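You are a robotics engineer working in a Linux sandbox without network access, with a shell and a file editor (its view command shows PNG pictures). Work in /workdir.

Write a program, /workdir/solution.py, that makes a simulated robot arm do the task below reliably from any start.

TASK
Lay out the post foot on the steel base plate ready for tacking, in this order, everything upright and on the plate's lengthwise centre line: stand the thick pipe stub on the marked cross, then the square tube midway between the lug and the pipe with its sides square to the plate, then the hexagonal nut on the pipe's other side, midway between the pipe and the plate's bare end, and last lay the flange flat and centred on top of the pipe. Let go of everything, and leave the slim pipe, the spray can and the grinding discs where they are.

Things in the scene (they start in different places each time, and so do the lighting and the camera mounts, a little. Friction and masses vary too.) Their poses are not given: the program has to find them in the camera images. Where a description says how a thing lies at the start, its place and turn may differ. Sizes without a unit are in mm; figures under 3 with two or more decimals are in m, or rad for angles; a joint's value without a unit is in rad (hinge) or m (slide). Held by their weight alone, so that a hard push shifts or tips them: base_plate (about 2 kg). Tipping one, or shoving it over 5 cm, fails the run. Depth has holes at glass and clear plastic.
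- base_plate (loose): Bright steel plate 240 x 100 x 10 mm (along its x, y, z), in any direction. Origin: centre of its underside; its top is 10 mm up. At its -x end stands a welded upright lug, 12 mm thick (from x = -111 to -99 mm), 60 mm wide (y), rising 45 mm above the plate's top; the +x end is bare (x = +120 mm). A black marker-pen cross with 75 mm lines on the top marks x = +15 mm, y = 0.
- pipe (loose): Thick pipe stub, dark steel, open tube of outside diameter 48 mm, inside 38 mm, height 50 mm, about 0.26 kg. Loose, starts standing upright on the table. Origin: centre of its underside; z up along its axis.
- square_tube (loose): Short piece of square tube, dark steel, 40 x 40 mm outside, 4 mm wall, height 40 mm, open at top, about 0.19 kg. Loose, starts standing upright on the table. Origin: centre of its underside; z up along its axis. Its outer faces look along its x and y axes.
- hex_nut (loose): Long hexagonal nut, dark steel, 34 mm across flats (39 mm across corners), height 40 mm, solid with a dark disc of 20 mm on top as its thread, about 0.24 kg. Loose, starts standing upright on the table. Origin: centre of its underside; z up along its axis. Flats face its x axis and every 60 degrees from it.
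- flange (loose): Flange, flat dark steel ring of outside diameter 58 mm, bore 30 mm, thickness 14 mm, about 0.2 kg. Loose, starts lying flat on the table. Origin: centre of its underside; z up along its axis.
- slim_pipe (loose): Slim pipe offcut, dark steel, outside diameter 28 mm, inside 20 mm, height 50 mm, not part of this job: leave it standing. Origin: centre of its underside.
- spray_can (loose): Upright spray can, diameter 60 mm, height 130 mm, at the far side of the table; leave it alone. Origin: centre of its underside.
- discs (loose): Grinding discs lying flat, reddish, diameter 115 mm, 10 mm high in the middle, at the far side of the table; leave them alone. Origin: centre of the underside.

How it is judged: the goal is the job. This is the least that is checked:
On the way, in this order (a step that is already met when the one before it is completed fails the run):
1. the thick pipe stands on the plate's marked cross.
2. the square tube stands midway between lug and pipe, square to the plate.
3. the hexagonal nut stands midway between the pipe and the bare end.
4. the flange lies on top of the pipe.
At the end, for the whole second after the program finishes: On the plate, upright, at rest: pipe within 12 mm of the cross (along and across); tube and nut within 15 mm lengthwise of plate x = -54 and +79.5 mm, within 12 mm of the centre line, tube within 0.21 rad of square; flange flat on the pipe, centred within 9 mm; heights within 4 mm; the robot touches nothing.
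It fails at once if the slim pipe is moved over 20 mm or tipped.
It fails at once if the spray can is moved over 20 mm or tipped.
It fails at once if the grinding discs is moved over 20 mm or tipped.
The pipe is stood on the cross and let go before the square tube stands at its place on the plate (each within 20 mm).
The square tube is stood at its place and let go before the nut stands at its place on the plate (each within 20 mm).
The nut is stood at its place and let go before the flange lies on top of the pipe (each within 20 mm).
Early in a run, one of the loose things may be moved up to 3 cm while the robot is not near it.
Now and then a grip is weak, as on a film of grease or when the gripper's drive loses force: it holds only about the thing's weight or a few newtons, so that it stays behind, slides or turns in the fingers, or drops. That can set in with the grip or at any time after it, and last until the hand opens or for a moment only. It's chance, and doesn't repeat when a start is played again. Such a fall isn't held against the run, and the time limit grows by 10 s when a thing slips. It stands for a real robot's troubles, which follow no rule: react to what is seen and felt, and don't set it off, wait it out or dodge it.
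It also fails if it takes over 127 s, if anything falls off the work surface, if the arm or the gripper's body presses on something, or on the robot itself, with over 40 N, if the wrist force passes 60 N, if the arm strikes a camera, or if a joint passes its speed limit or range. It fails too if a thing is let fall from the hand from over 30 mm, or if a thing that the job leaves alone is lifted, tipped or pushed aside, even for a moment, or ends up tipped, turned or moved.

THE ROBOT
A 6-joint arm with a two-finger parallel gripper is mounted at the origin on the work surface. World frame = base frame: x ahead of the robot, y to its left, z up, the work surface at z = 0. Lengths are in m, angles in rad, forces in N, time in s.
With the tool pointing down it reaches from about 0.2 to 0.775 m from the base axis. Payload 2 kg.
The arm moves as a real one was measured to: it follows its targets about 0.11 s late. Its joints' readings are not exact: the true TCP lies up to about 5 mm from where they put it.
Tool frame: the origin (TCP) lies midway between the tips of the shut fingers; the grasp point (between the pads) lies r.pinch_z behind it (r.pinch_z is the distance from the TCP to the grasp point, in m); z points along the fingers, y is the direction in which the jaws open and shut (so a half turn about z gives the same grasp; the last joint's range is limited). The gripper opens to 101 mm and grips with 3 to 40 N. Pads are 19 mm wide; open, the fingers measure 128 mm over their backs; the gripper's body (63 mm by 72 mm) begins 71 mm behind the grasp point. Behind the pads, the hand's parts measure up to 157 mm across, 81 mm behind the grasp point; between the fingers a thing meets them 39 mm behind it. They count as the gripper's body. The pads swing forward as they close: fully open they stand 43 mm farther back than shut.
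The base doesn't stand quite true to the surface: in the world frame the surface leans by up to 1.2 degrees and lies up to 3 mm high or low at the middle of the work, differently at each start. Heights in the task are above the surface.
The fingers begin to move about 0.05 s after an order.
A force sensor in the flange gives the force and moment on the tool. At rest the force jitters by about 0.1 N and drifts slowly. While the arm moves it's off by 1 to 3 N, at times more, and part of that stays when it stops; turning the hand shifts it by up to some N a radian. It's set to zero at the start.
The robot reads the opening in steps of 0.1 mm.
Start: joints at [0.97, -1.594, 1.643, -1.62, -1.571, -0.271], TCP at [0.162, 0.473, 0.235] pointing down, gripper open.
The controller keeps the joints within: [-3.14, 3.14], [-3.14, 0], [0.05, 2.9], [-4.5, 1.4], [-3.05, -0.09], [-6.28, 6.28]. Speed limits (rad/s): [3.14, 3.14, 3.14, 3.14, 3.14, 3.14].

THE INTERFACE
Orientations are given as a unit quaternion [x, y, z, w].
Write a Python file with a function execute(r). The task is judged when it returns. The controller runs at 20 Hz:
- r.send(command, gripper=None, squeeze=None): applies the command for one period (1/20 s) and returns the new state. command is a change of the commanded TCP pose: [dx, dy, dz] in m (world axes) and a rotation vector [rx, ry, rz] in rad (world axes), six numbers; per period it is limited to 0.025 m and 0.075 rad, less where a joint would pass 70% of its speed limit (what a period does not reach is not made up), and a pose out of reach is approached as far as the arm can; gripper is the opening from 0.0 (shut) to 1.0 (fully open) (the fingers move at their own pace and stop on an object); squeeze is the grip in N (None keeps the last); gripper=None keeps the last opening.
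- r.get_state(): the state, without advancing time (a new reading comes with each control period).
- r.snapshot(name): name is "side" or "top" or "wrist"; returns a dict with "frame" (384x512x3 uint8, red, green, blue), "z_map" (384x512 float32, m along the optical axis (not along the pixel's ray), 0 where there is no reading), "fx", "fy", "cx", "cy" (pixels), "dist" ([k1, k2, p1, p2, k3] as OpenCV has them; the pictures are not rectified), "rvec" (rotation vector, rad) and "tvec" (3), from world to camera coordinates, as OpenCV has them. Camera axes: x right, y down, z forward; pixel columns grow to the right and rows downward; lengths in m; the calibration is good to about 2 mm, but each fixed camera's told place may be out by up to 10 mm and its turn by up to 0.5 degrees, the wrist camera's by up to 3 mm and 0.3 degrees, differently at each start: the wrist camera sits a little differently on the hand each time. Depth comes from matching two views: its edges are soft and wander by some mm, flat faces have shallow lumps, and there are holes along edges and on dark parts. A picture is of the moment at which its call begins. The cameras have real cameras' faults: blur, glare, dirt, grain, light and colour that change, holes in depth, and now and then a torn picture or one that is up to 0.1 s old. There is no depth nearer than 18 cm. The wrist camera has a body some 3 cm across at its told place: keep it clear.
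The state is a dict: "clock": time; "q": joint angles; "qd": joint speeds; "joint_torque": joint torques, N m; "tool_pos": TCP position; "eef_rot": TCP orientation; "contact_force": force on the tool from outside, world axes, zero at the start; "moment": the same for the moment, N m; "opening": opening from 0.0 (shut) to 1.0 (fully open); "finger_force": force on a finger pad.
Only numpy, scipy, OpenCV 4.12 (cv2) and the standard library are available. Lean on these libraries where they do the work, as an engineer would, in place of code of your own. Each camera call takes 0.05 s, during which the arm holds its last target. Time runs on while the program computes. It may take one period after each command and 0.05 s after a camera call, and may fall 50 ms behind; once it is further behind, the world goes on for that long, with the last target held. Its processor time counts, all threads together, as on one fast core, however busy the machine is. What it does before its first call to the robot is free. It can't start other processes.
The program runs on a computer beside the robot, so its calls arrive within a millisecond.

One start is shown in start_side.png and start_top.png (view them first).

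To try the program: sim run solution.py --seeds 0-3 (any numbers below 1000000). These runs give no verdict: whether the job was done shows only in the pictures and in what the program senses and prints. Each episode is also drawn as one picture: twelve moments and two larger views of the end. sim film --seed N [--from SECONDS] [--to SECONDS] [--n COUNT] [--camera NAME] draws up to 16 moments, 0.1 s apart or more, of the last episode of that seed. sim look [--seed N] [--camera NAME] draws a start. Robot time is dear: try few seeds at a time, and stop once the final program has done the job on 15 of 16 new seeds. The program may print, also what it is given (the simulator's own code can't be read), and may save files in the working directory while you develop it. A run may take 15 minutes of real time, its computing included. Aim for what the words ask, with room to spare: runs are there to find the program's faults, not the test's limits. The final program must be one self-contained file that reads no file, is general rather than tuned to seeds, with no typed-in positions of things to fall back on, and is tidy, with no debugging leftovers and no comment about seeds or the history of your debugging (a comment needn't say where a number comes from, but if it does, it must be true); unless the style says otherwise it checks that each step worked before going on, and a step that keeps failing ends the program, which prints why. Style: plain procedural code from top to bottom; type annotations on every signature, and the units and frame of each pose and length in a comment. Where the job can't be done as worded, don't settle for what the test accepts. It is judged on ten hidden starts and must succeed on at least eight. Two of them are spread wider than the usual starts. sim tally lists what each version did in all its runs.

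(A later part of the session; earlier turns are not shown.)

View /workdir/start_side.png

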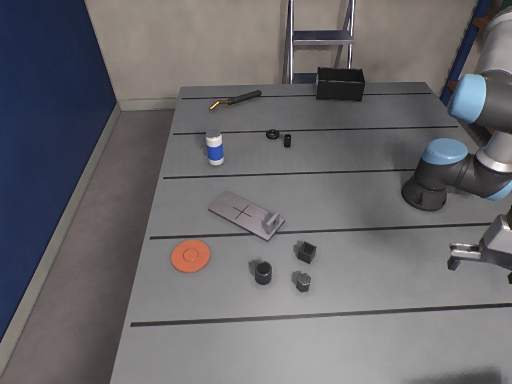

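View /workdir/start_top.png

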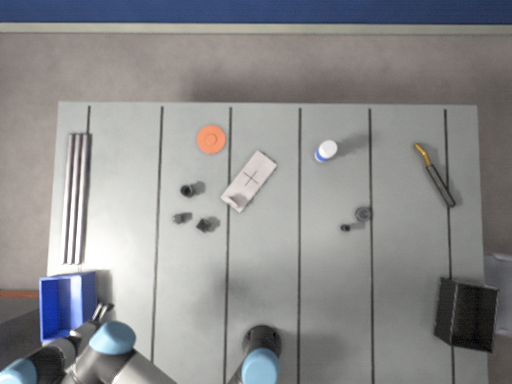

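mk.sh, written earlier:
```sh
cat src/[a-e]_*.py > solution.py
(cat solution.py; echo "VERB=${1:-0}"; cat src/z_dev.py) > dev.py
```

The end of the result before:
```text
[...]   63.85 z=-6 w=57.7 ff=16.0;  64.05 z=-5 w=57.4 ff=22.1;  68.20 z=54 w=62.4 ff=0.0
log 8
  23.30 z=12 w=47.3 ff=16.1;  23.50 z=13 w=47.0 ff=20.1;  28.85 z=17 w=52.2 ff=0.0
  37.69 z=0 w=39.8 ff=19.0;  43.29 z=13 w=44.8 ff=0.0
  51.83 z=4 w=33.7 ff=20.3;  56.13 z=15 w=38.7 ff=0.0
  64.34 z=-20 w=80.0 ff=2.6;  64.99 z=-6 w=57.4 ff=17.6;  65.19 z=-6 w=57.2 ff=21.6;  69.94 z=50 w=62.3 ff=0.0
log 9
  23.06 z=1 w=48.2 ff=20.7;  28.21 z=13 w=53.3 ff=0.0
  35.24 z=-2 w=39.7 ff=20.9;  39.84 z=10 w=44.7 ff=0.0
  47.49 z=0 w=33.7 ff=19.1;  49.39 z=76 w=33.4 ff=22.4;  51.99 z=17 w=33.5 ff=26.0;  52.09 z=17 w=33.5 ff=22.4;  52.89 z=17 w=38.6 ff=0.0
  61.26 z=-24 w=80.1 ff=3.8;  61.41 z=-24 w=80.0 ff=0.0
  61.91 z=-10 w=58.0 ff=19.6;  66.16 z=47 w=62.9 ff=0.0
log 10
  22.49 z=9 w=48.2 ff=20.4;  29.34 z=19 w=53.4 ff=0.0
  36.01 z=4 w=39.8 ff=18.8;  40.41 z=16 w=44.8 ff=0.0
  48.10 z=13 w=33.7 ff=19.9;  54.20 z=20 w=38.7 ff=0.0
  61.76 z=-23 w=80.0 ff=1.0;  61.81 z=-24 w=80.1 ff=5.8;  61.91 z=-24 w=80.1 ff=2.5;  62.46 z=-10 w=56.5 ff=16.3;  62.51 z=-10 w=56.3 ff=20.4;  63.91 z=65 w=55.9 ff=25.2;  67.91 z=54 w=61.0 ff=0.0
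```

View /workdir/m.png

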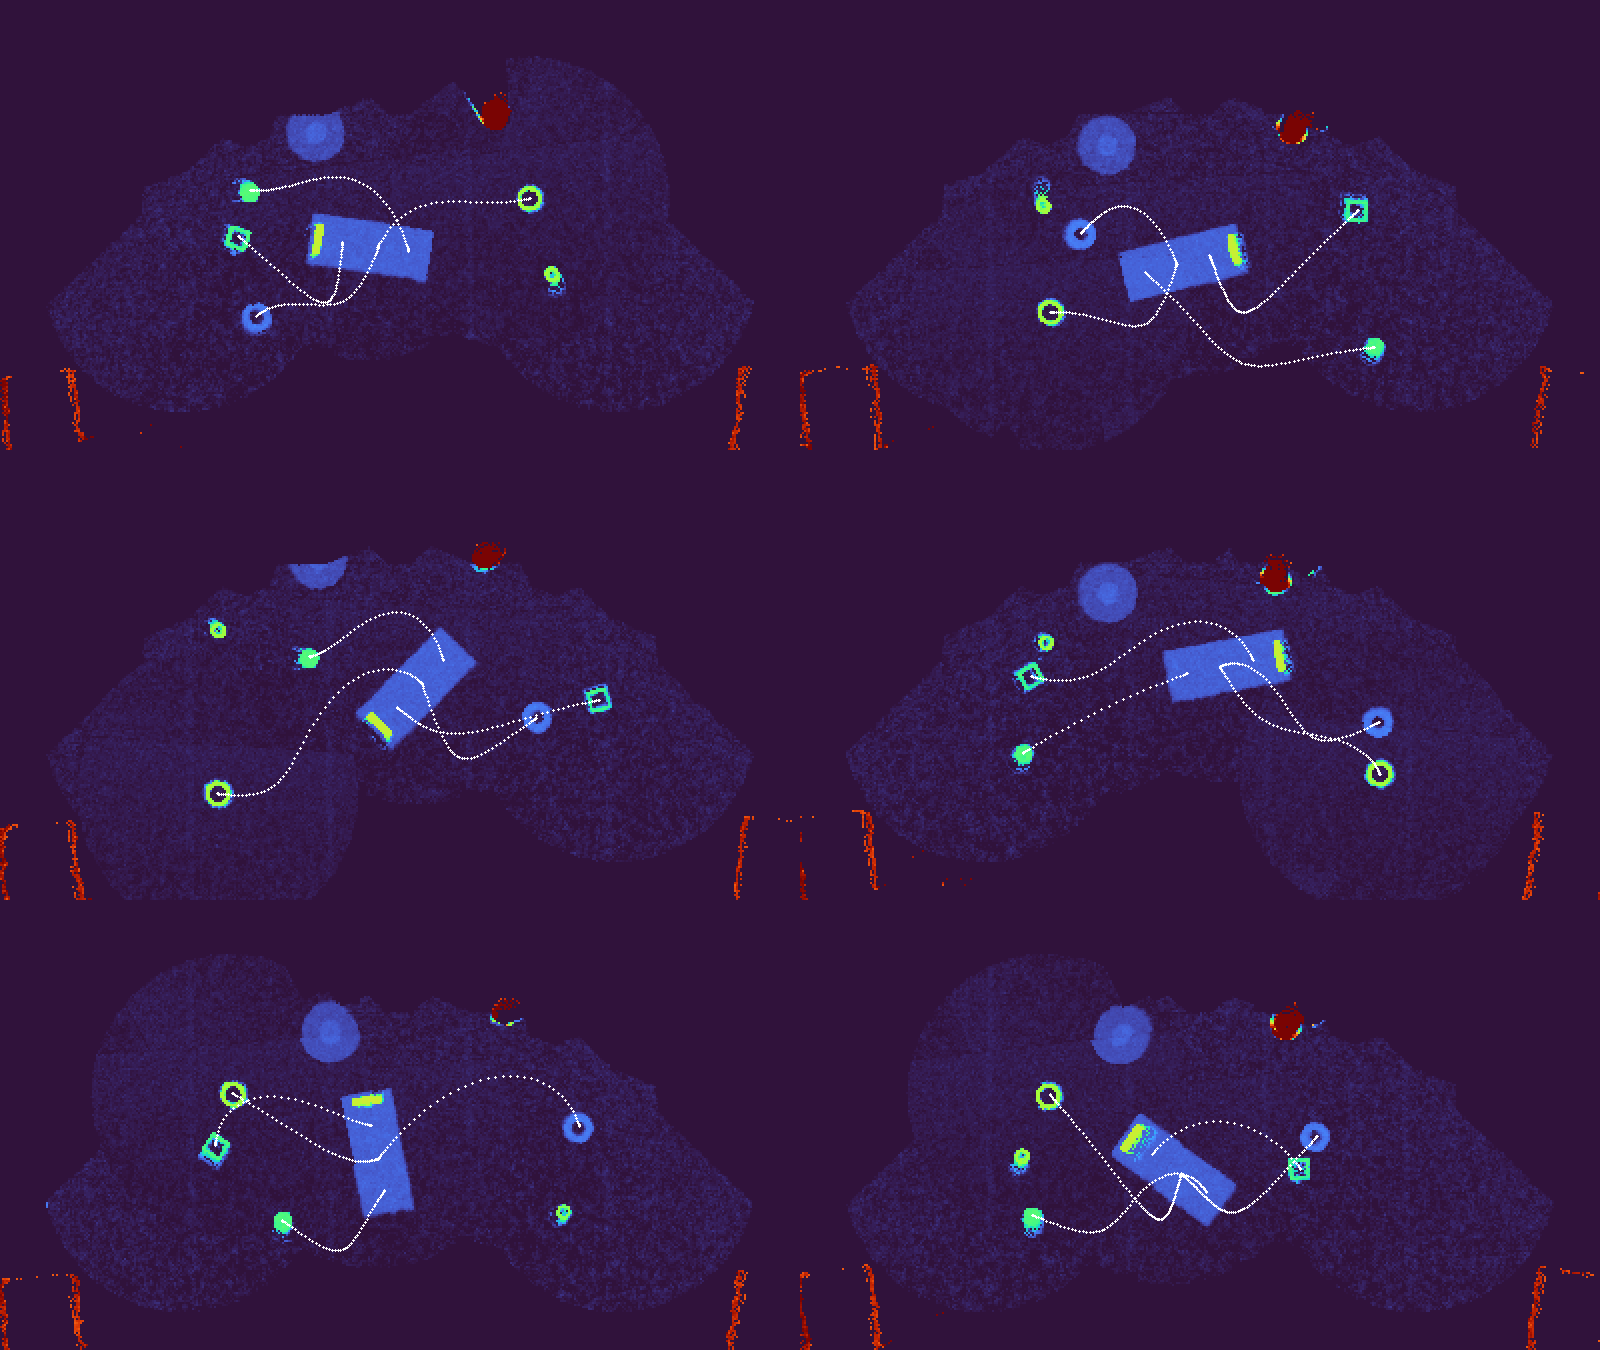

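```bash
cd /workdir; cat > p3.py <<'E'
from ed import *
rep('a_head','LOOK_Z = 0.14  ','LOOK_Z = 0.155 ')
rep('a_head','GOOD_SCORE = 0.45','GOOD_SCORE = 0.40')
rep('a_head','FAIR_SCORE = 0.30','FAIR_SCORE = 0.25')
rep('d_plan','''    for height, radius, weight in ((0.005, 0.04, 2.0), (0.025, 0.08, 20.0), (0.085, 0.11, 200.0)):  # m, m, 1
''','''    for height, radius, weight in HAZARDS:
''')
rep('a_head','MAP_CELL =','''# Carrying within `radius` (m) of anything over `height` (m) costs up to `weight` times the distance.
HAZARDS = ((0.005, 0.04, 3.0), (0.013, 0.06, 8.0), (0.025, 0.08, 15.0), (0.085, 0.12, 200.0))
MAP_CELL =''')
rep('b_motion','def rise(','''def hand_yaw(state: dict) -> float:
    """The hand's yaw (rad, world) in a robot state."""
    return bearing(Rotation.from_quat(state["eef_rot"]).apply([1, 0, 0]))


def settle(rig: dict) -> np.ndarray:
    """Come to rest, making up any motion the controller has cut short; returns the force as wait does."""
    goal, yaw = rig["pos"], rig["yaw"]
    force = wait(rig, 0.3)
    state = rig["robot"].get_state()
    yaw_error = wrapped(hand_yaw(state) - yaw)
    if np.linalg.norm(state["tool_pos"] - goal) > 0.0015 or abs(yaw_error) > 0.015:
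        rig["pos"], rig["yaw"] = np.array(state["tool_pos"]), yaw + yaw_error
        move(rig, goal, yaw)
        force = wait(rig, 0.3)
    return force


def rise(''')
rep('b_motion','rest = wait(rig, 0.25)[2]','rest = settle(rig)[2]')
rep('c_vision','''    wait(rig, 0.35)
    state = rig["robot"].get_state()
    camera_side = Rotation.from_quat(state["eef_rot"]).apply([1, 0, 0])
    rig["pos"] = np.array(state["tool_pos"])
    rig["yaw"] += wrapped(bearing(camera_side) - rig["yaw"])
''','''    settle(rig)
    wait(rig, PERIOD)
''')
rep('e_task','yaw=bearing(Rotation.from_quat(state["eef_rot"]).apply([1, 0, 0])),','yaw=hand_yaw(state),')
rep('e_task','''    rise(rig, LOOK_Z)
    move(rig, np.array([*(xy[:2] - turned(CAMERA_XY, yaw)), z]), yaw)
''','''    tcp = xy[:2] - turned(CAMERA_XY, yaw)  # m, world
    tcp *= np.clip(np.hypot(*tcp), *EASY_REACH) / np.hypot(*tcp)
    rise(rig, LOOK_Z)
    move(rig, np.array([*tcp, z]), yaw)
''')
rep('e_task','strain = np.maximum(np.abs(radii - 0.5) - 0.24, 0)','strain = np.abs(radii - np.clip(radii, *EASY_REACH))')
rep('a_head','SURVEY_Z =','EASY_REACH = (0.26, 0.74)  # m, TCP from the base axis\nSURVEY_Z =')
rep('e_task','''    if last_seen is not None and (found := confirm_part(rig, name, last_seen[:2])):
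        return found
''','''    if last_seen is not None:
        for _ in range(2):
            if found := confirm_part(rig, name, last_seen[:2]):
                return found
''')
fn('e_task','lay_part','''
def lay_part(rig: dict, name: str, last_seen: np.ndarray | None) -> None:
    """See that a part, last seen at a point (m, world) if at all, is in its place, bringing it there if not."""
    found, attempts = find(rig, name, last_seen), 0
    while not is_in_place(rig, name, found):
        if attempts == ATTEMPTS:
            raise RuntimeError(f"the {name} is not in its place after {ATTEMPTS} attempts")
        attempts += 1
        if not pick(rig, name, found):
            print(f"{name}: did not come up with the hand")
        elif not place(rig, name):
            print(f"{name}: lost on the way, or not felt to land")
        let_go(rig, name)
        found = find(rig, name, rig["pos"])
''')
rep('e_task','''        for name in JOB:
            lay_part(rig, name, find(rig, name, pipe if name == "pipe" else None))
''','''        laid = []
        for name in JOB:
            lay_part(rig, name, pipe if name == "pipe" else None)
            # Parts laid earlier may have been knocked; the flange hides the pipe but vouches for it.
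            for earlier in laid:
                if (name, earlier) != ("flange", "pipe"):
                    lay_part(rig, earlier, place_of(rig, earlier))
            laid.append(name)
''')
E
python3 p3.py; sh mk.sh 0
cat > src/y_drop.py <<'E'


_step=step;_place=place;_D={'n':None,'done':set()}
_rng=np.random.default_rng()
def place(rig,name):
    if name not in _D['done']:
        _D['done'].add(name); _D['n']=(name,place_of(rig,name),_rng.uniform(0.045,0.12) if name!='flange' else _rng.uniform(0.06,0.14))
    return _place(rig,name)
def step(rig,pos,yaw):
    if _D['n'] and np.linalg.norm(pos[:2]-_D['n'][1])<_D['n'][2]:
        w=SHAPES[_D['n'][0]]['width']; print('FORCED DROP',_D['n'],rig['robot'].get_state()['clock']); _D['n']=None; _D['seq']=[w+.003]*3+[w-.01]
    if _D.get('seq'):
        st=rig['robot'].send([*(pos-rig['pos']),0,0,yaw-rig['yaw']],gripper=_D['seq'].pop(0)/FULL_OPENING); rig['pos'],rig['yaw']=np.array(pos),yaw; return st
    return _step(rig,pos,yaw)
E
cat >> mk.sh <<'E'
(cat solution.py src/y_drop.py; echo "VERB=${1:-0}"; cat src/z_dev.py) > drop.py
E
sh mk.sh 0; sim run drop.py --seeds 12-13
```

```text
seed 12: ran (44.48 s, 0.23 s of it while the program computed)
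  peaks (forces smoothed over 0.04 s; joint_speed as a share of its limit): {'wrist_N': 6.19, 'joint_speed': 0.48}
  printed:
        10.8 confirm_part ('pipe', (array([0.4414, 0.3839, 0.    ]), -0.0008, 0.03))
        15.2 calibrate_camera [-0.0013 -0.0022]
        19.98 confirm_part ('pipe', (array([0.4394, 0.3839, 0.    ]), -0.0006, 0.02))
    FORCED DROP ('pipe', array([0.508 , 0.0153]), 0.11029135123304397) 25.625
    pipe: lost on the way, or not felt to land
        27.98 confirm_part ('pipe', None)
        28.48 confirm_part ('pipe', None)
        30.12 confirm_part ('pipe', None)
    stopped: the pipe cannot be found upright anywhere
    log 11
seed 13: ran (44.98 s, 0.28 s of it while the program computed)
  peaks (forces smoothed over 0.04 s; joint_speed as a share of its limit): {'wrist_N': 7.91, 'joint_speed': 0.53}
  printed:
        8.35 confirm_part ('pipe', (array([ 0.3107, -0.2961,  0.    ]), -0.0006, 0.02))
        14.3 calibrate_camera [-0.0007  0.0007]
        19.62 confirm_part ('pipe', (array([ 0.3107, -0.2951,  0.    ]), -0.0007, 0.02))
    FORCED DROP ('pipe', array([0.5036, 0.0249]), 0.11901356324132084) 25.975
    pipe: lost on the way, or not felt to land
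        28.32 confirm_part ('pipe', None)
        28.82 confirm_part ('pipe', None)
        30.48 confirm_part ('pipe', None)
    stopped: the pipe cannot be found upright anywhere
    log 12
seed 12 drawn, picture: /workdir/pics/film_17_12.png
seed 13 drawn, picture: /workdir/pics/film_17_13.png
2 run
```

```bash
cd /workdir; python3 show.py 11 27 31; cp m.png m2.png; python3 show.py 12 27 31;python3 -c "
import cv2,numpy as np
cv2.imwrite('m.png',np.vstack([cv2.imread('m2.png'),cv2.imread('m.png')]))"; sim film --seed 12 --from 25.5 --to 26.6 --n 12 --camera wrist
```

View /workdir/m.png

```text
picture: /workdir/pics/part_0_12.png
```

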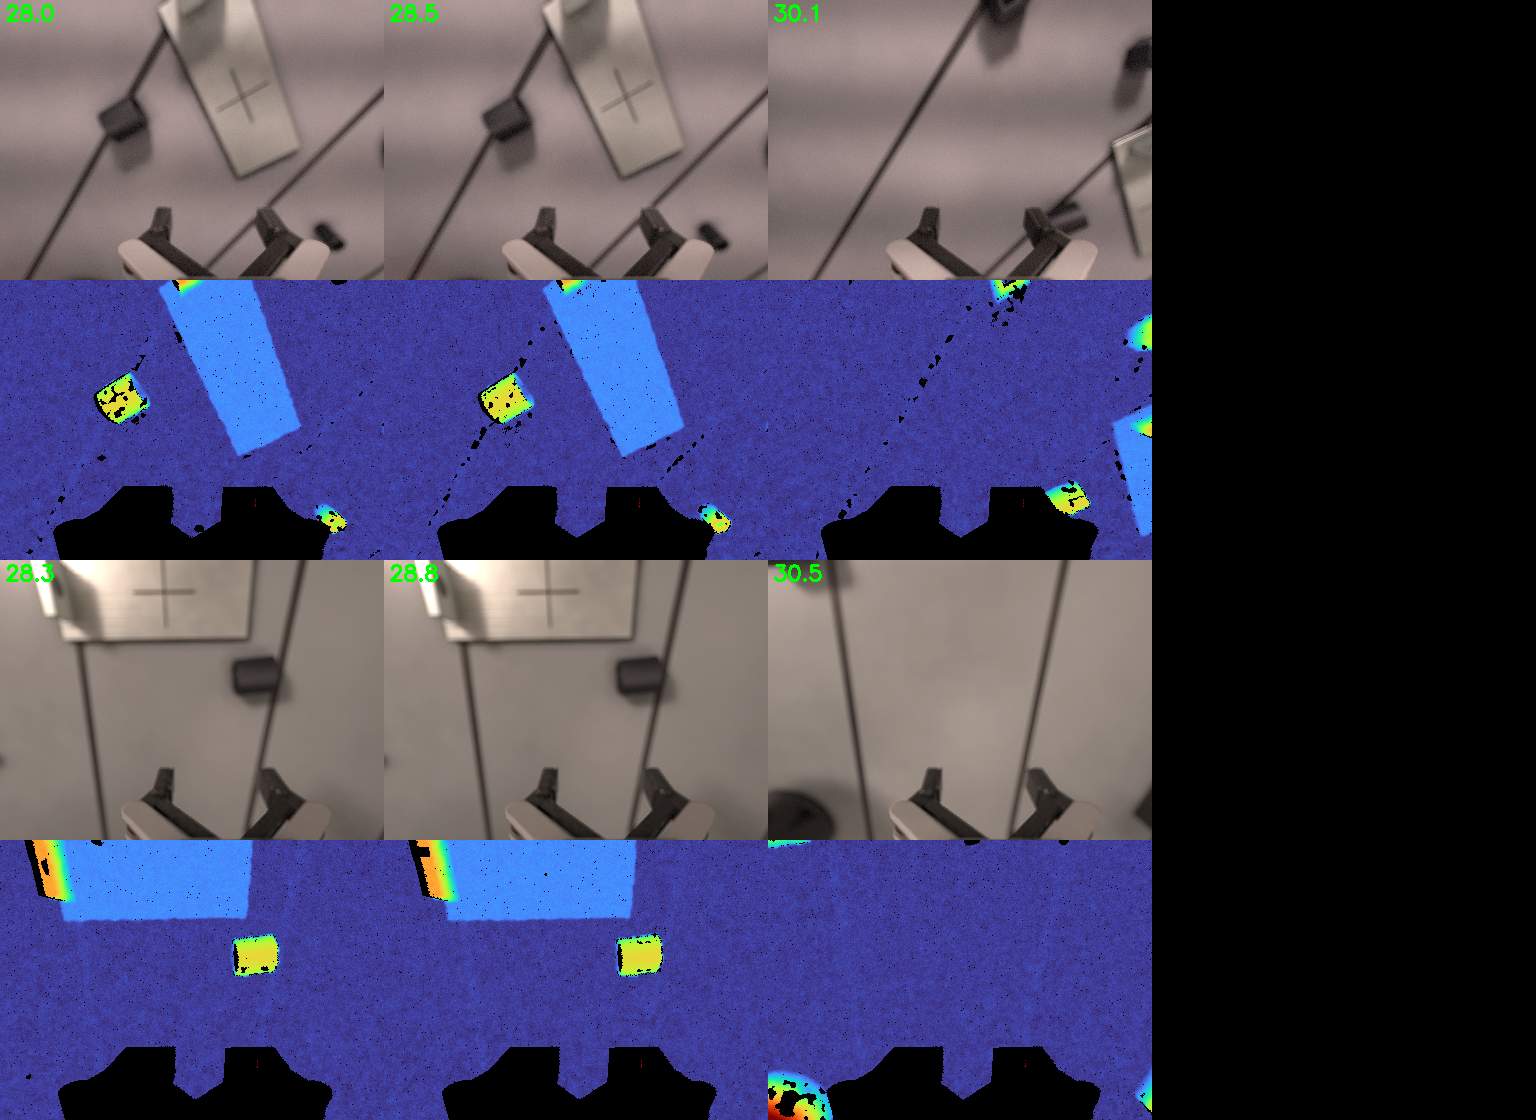

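View /workdir/pics/part_0_12.png

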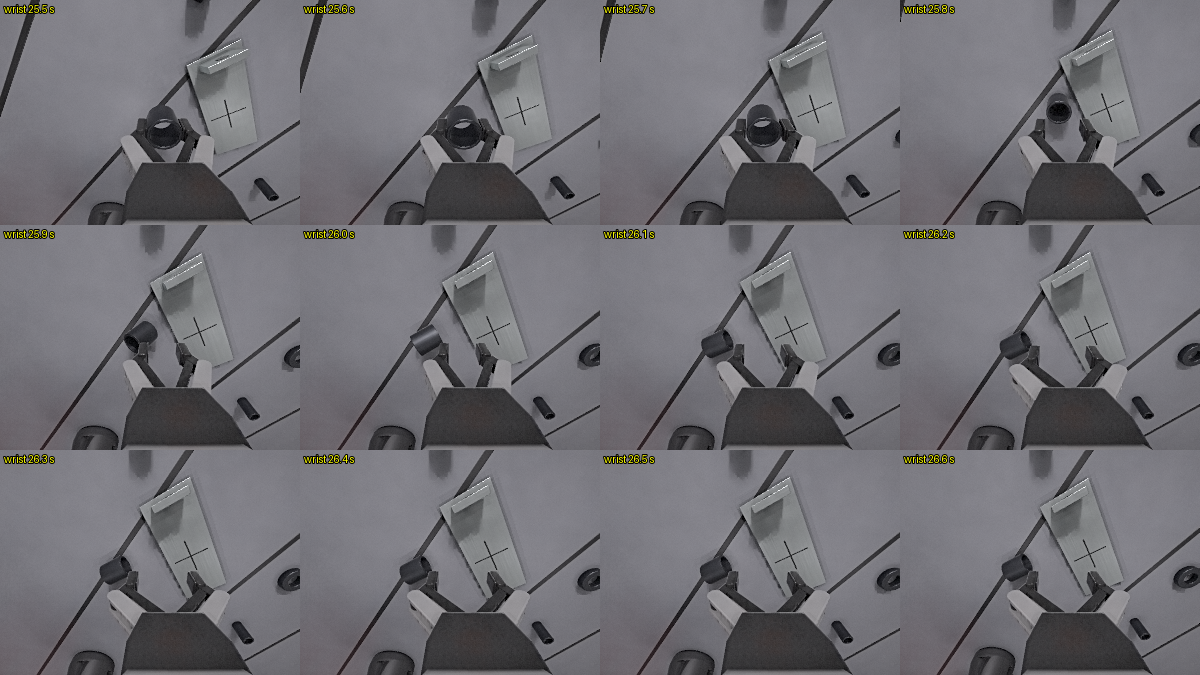

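```bash
cd /workdir; cat > p4.py <<'E'
from ed import *
rep('c_vision','''    view = make_view(rig["robot"].snapshot("wrist"), np.array''','''    # The holes in the depth differ from picture to picture, so two are merged.
    first, shot = rig["robot"].snapshot("wrist"), rig["robot"].snapshot("wrist")
    depths = np.array([first["z_map"], shot["z_map"]])
    merged = depths.sum(axis=0) / np.maximum(np.count_nonzero(depths, axis=0), 1)
    view = make_view({**shot, "z_map": merged}, np.array''')
rep('y_drop',"_rng.uniform(0.045,0.12) if name!='flange' else _rng.uniform(0.06,0.14)","_rng.uniform(*dict(pipe=(.17,.24),tube=(.003,.012),nut=(.14,.2),flange=(.08,.12))[name])")
E
python3 p4.py; sh mk.sh 0; sim run drop.py --seeds 12-14
```

```text
seed 12: ran (44.97 s, 0.32 s of it while the program computed)
  peaks (forces smoothed over 0.04 s; joint_speed as a share of its limit): {'wrist_N': 6.19, 'joint_speed': 0.48}
  printed:
        11.1 confirm_part ('pipe', (array([0.4424, 0.3839, 0.    ]), -0.0007, 0.02))
        15.7 calibrate_camera [-0.0013 -0.0022]
        20.62 confirm_part ('pipe', (array([0.4394, 0.3839, 0.    ]), -0.001, 0.03))
    FORCED DROP ('pipe', array([0.508 , 0.0153]), 0.21681350391743132) 25.575
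    pipe: lost on the way, or not felt to land
        27.98 confirm_part ('pipe', None)
        28.52 confirm_part ('pipe', None)
        30.02 confirm_part ('pipe', None)
    stopped: the pipe cannot be found upright anywhere
    log 13
seed 13: ran (48.08 s, 0.28 s of it while the program computed)
  peaks (forces smoothed over 0.04 s; joint_speed as a share of its limit): {'wrist_N': 7.91, 'joint_speed': 0.5}
  printed:
        8.7 confirm_part ('pipe', (array([ 0.3107, -0.2961,  0.    ]), -0.0007, 0.02))
        14.7 calibrate_camera [-0.0011  0.0004]
        20.13 confirm_part ('pipe', (array([ 0.3097, -0.2951,  0.    ]), -0.0007, 0.02))
    FORCED DROP ('pipe', array([0.5037, 0.0239]), 0.19457682323302936) 26.9333
    pipe: lost on the way, or not felt to land
        29.33 confirm_part ('pipe', None)
        29.88 confirm_part ('pipe', None)
        31.38 confirm_part ('pipe', None)
    stopped: the pipe cannot be found upright anywhere
    log 15
seed 14: ran (46.09 s, 0.24 s of it while the program computed)
  peaks (forces smoothed over 0.04 s; joint_speed as a share of its limit): {'wrist_N': 5.6, 'joint_speed': 0.49}
  printed:
        10.6 confirm_part ('pipe', (array([0.4203, 0.252 , 0.    ]), -0.0006, 0.02))
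        15.25 calibrate_camera [ 0.001  -0.0012]
        20.53 confirm_part ('pipe', (array([0.4203, 0.251 , 0.    ]), -0.0005, 0.02))
    FORCED DROP ('pipe', array([ 0.616 , -0.0687]), 0.176175309045273) 25.5333
    pipe: lost on the way, or not felt to land
        28.98 confirm_part ('pipe', None)
        29.53 confirm_part ('pipe', None)
        31.13 confirm_part ('pipe', None)
    stopped: the pipe cannot be found upright anywhere
    log 14
seed 12 drawn, picture: /workdir/pics/film_20_12.png
seed 13 drawn, picture: /workdir/pics/film_20_13.png
seed 14 drawn, picture: /workdir/pics/film_20_14.png
3 run
```

```bash
cd /workdir; for i in 13 14 15; do python3 show.py $i 27 29.6; cp m.png s$i.png; done; python3 -c "
import cv2,numpy as np
cv2.imwrite('m.png',np.hstack([cv2.imread(f's{i}.png')[:,:384] for i in (13,14,15)]))"; sim film --seed 12 --from 25.5 --to 26.2 --n 8 --camera wrist;  sim film --seed 13 --from 26.9 --to 27.6 --n 8 --camera wrist
```

View /workdir/m.png

```text
picture: /workdir/pics/part_1_12.png
picture: /workdir/pics/part_2_13.png
```

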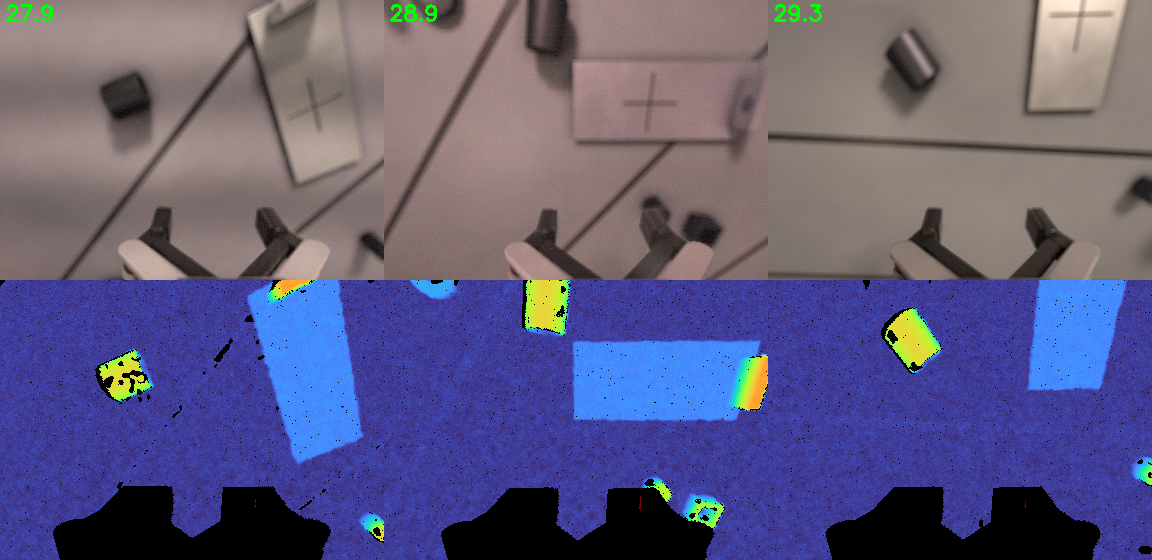

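View /workdir/pics/part_1_12.png

View /workdir/pics/part_2_13.png

```bash
cd /workdir; python3 lg.py 13 25.5 26.1;python3 lg.py 15 26.9 27.4
```

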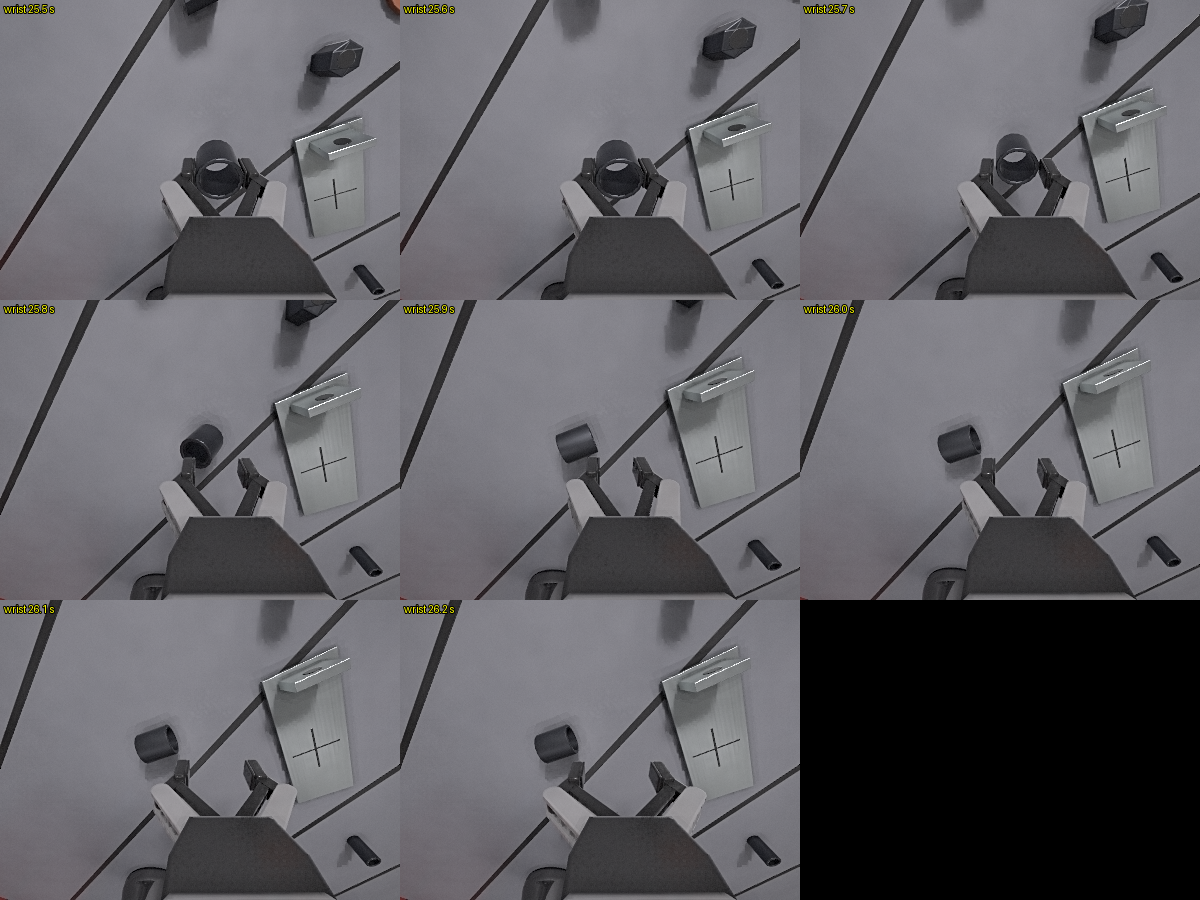

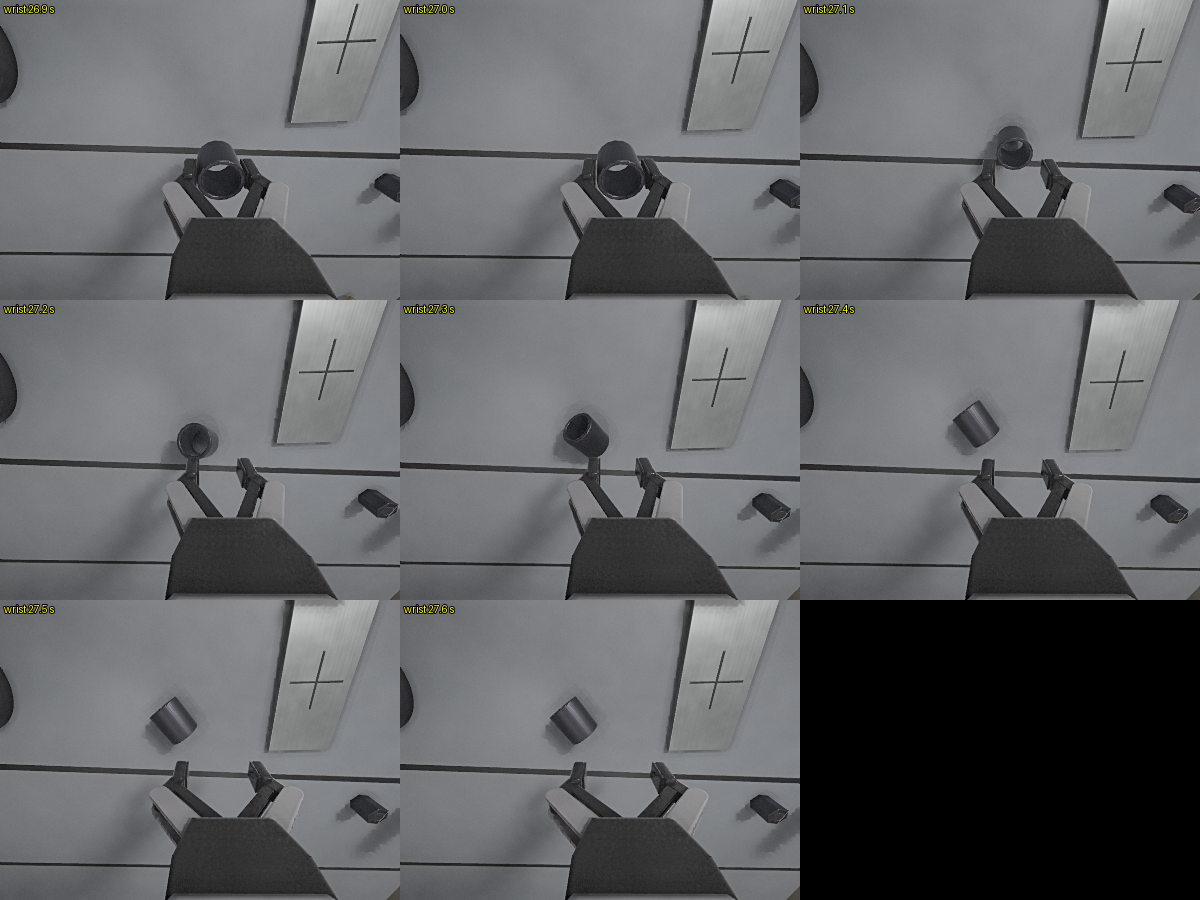

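```text

25.52 [434.1 256.6  82.3] [-2.   1.7 -1.3] w=47.4 ff=20.4
25.57 [431.9 245.1  82.4] [ 0.8  1.5 -0.3] w=47.4 ff=20.4
25.62 [429.5 233.6  82.6] [ 0.2  1.2 -1.8] w=47.4 ff=20.4
25.68 [427.1 222.2  82.8] [-1.6  2.3  2.2] w=50.7 ff=0.0
25.73 [424.6 210.8  83. ] [-0.6  1.7 -0.4] w=51.0 ff=0.0
25.77 [422.1 199.7  83.2] [-1.3  1.4 -0.3] w=51.0 ff=0.0
25.82 [419.6 188.7  83.3] [-1.8  2.2 -0.1] w=45.9 ff=0.0
25.88 [417.3 178.1  83.5] [-1.2  0.8 -0.1] w=39.6 ff=0.0
25.93 [415.3 168.1  83.6] [-2.   1.   0.3] w=38.0 ff=0.0
25.98 [414.  161.8  83.7] [-1.8 -0.5 -0.1] w=43.0 ff=0.0
26.02 [413.5 159.1  83.8] [-0.7  1.1  0.1] w=49.4 ff=0.0
26.07 [413.3 158.1  83.8] [-1.1  1.9  0.3] w=55.8 ff=0.0

26.93 [ 344.8 -109.2   86. ] [ 0.2 -0.8 -1.5] w=48.2 ff=20.3
26.98 [ 346.3 -103.3   86. ] [ 0.7 -0.6 -1.7] w=48.2 ff=20.3
27.03 [348.3 -97.7  86. ] [-0.6 -0.2  0.7] w=50.9 ff=0.0
27.08 [350.6 -92.2  86.1] [ 0.3 -1.4  1.4] w=51.0 ff=0.0
27.13 [353.2 -86.8  86.1] [ 0.3 -1.1  1.6] w=51.0 ff=0.0
27.18 [356.3 -81.4  86. ] [0.5 0.1 0.7] w=45.9 ff=0.0
27.23 [359.8 -76.3  86. ] [ 0.6 -1.9  0.7] w=39.6 ff=0.0
27.28 [363.6 -71.3  86. ] [ 2.6 -0.1 -0.1] w=38.0 ff=0.0
27.33 [366.  -68.1  86. ] [1.4 0.1 1.5] w=43.0 ff=0.0
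27.38 [367.1 -66.7  86. ] [ 1.1 -0.1  0.4] w=49.4 ff=0.0
```

```bash
cd /workdir; cat > src/x_exp.py <<'E'


def execute(r):
    global CARRY_HEIGHT
    s=r.get_state()
    rig=dict(robot=r,pos=np.array(s['tool_pos']),yaw=hand_yaw(s),camera_fix=np.zeros(2),z_fix=0.,plate=None,map=np.zeros(MAP_CELLS,np.float32))
    survey(rig,0.63)
    for name,y in (('pipe',0.),('nut',0.2),('tube',-0.2)):
        f=find(rig,name); w=SHAPES[name]['width']
        for k,h in enumerate((0.025,0.036,0.036,0.045,0.055)):
            if r.get_state()['clock']>118: return
            CARRY_HEIGHT=0.075 if k==0 else h
            if not pick(rig,name,f): print('nopick')
            z=tcp_z(rig,f['view'],name,np.array([.3,y]),h)
            if k==0: move(rig,np.array([.3,y-.06,rig['pos'][2]]),rig['yaw'])
            move(rig,np.array([.3,y-.06,z]),rig['yaw'])
            for i in range(10):
                d=np.array([0,min(.004*(i+1),.0125),0]); r.send([*d,0,0,0],gripper=(w+.003)/.101 if i>=5 else None); rig['pos']=rig['pos']+d
            let_go(rig,name)
            f=confirm_part(rig,name,np.array([.3,y+.01]))
            print(name,h,'upright' if f else 'TIPPED')
            if not f: break
E
cat solution.py src/x_exp.py > exp.py; sim run exp.py --seeds 14; sim run exp.py --seeds 2
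```

```text
seed 14: ran (85.25 s)
  peaks (forces smoothed over 0.04 s; joint_speed as a share of its limit): {'wrist_N': 8.82, 'joint_speed': 0.63}
  printed:
    pipe 0.025 upright
    pipe 0.036 upright
    pipe 0.036 TIPPED
    nopick
    nut 0.025 TIPPED
    tube 0.025 upright
    tube 0.036 upright
    tube 0.036 upright
    tube 0.045 upright
    tube 0.055 TIPPED
seed 14 drawn, picture: /workdir/pics/film_21_14.png
1 run
seed 2: ran (94.4 s)
  peaks (forces smoothed over 0.04 s; joint_speed as a share of its limit): {'wrist_N': 9.9, 'joint_speed': 0.69}
  printed:
    pipe 0.025 upright
    pipe 0.036 upright
    pipe 0.036 upright
    pipe 0.045 upright
    pipe 0.055 upright
    nopick
    nut 0.025 TIPPED
    tube 0.025 upright
    tube 0.036 upright
    tube 0.036 upright
    tube 0.045 TIPPED
seed 2 drawn, picture: /workdir/pics/film_22_2.png
1 run
```

```bash
cd /workdir; sim film --seed 2 --from 46 --to 57 --n 12 --camera wrist
```

View /workdir/pics/part_3_2.png

```text
picture: /workdir/pics/part_3_2.png
```

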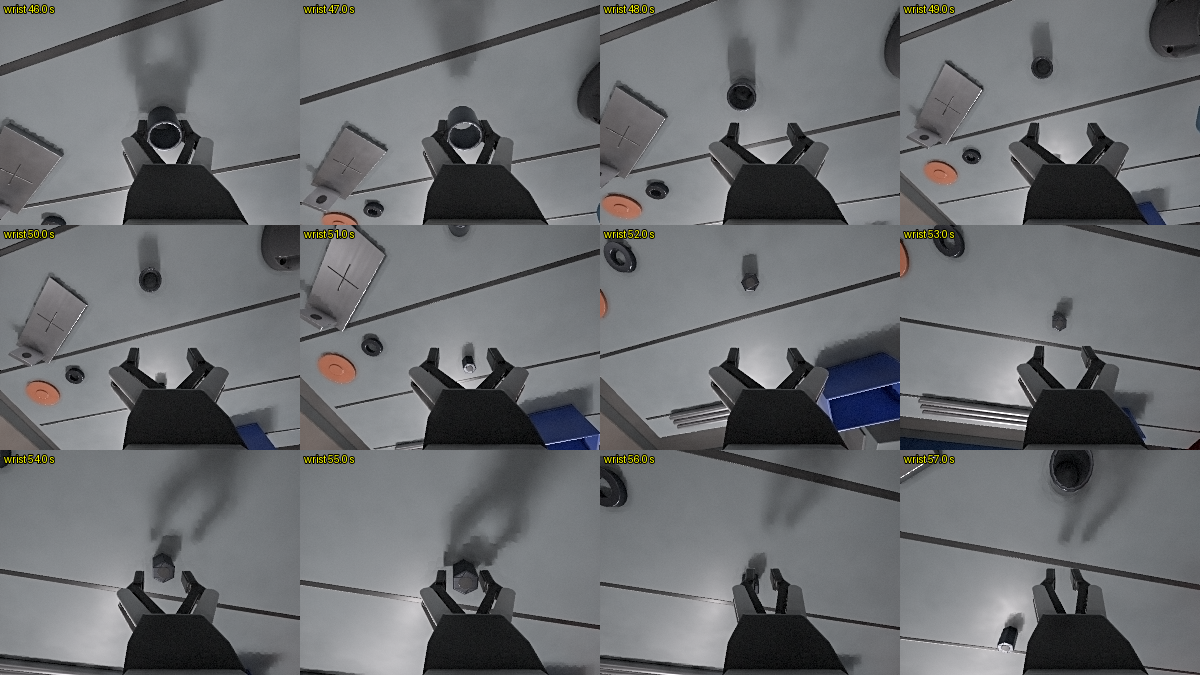

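```bash
cd /workdir; sim film --seed 2 --from 55 --to 56.1 --n 12 --camera wrist; sim film --seed 14 --from 36 --to 43.5 --n 16 --camera wrist; python3 -c "
import cv2,numpy as np
cv2.imwrite('m.png',np.vstack([cv2.imread('pics/part_4_2.png'),cv2.imread('pics/part_5_14.png')]))"
```

View /workdir/m.png

```text
picture: /workdir/pics/part_4_2.png
picture: /workdir/pics/part_5_14.png
```

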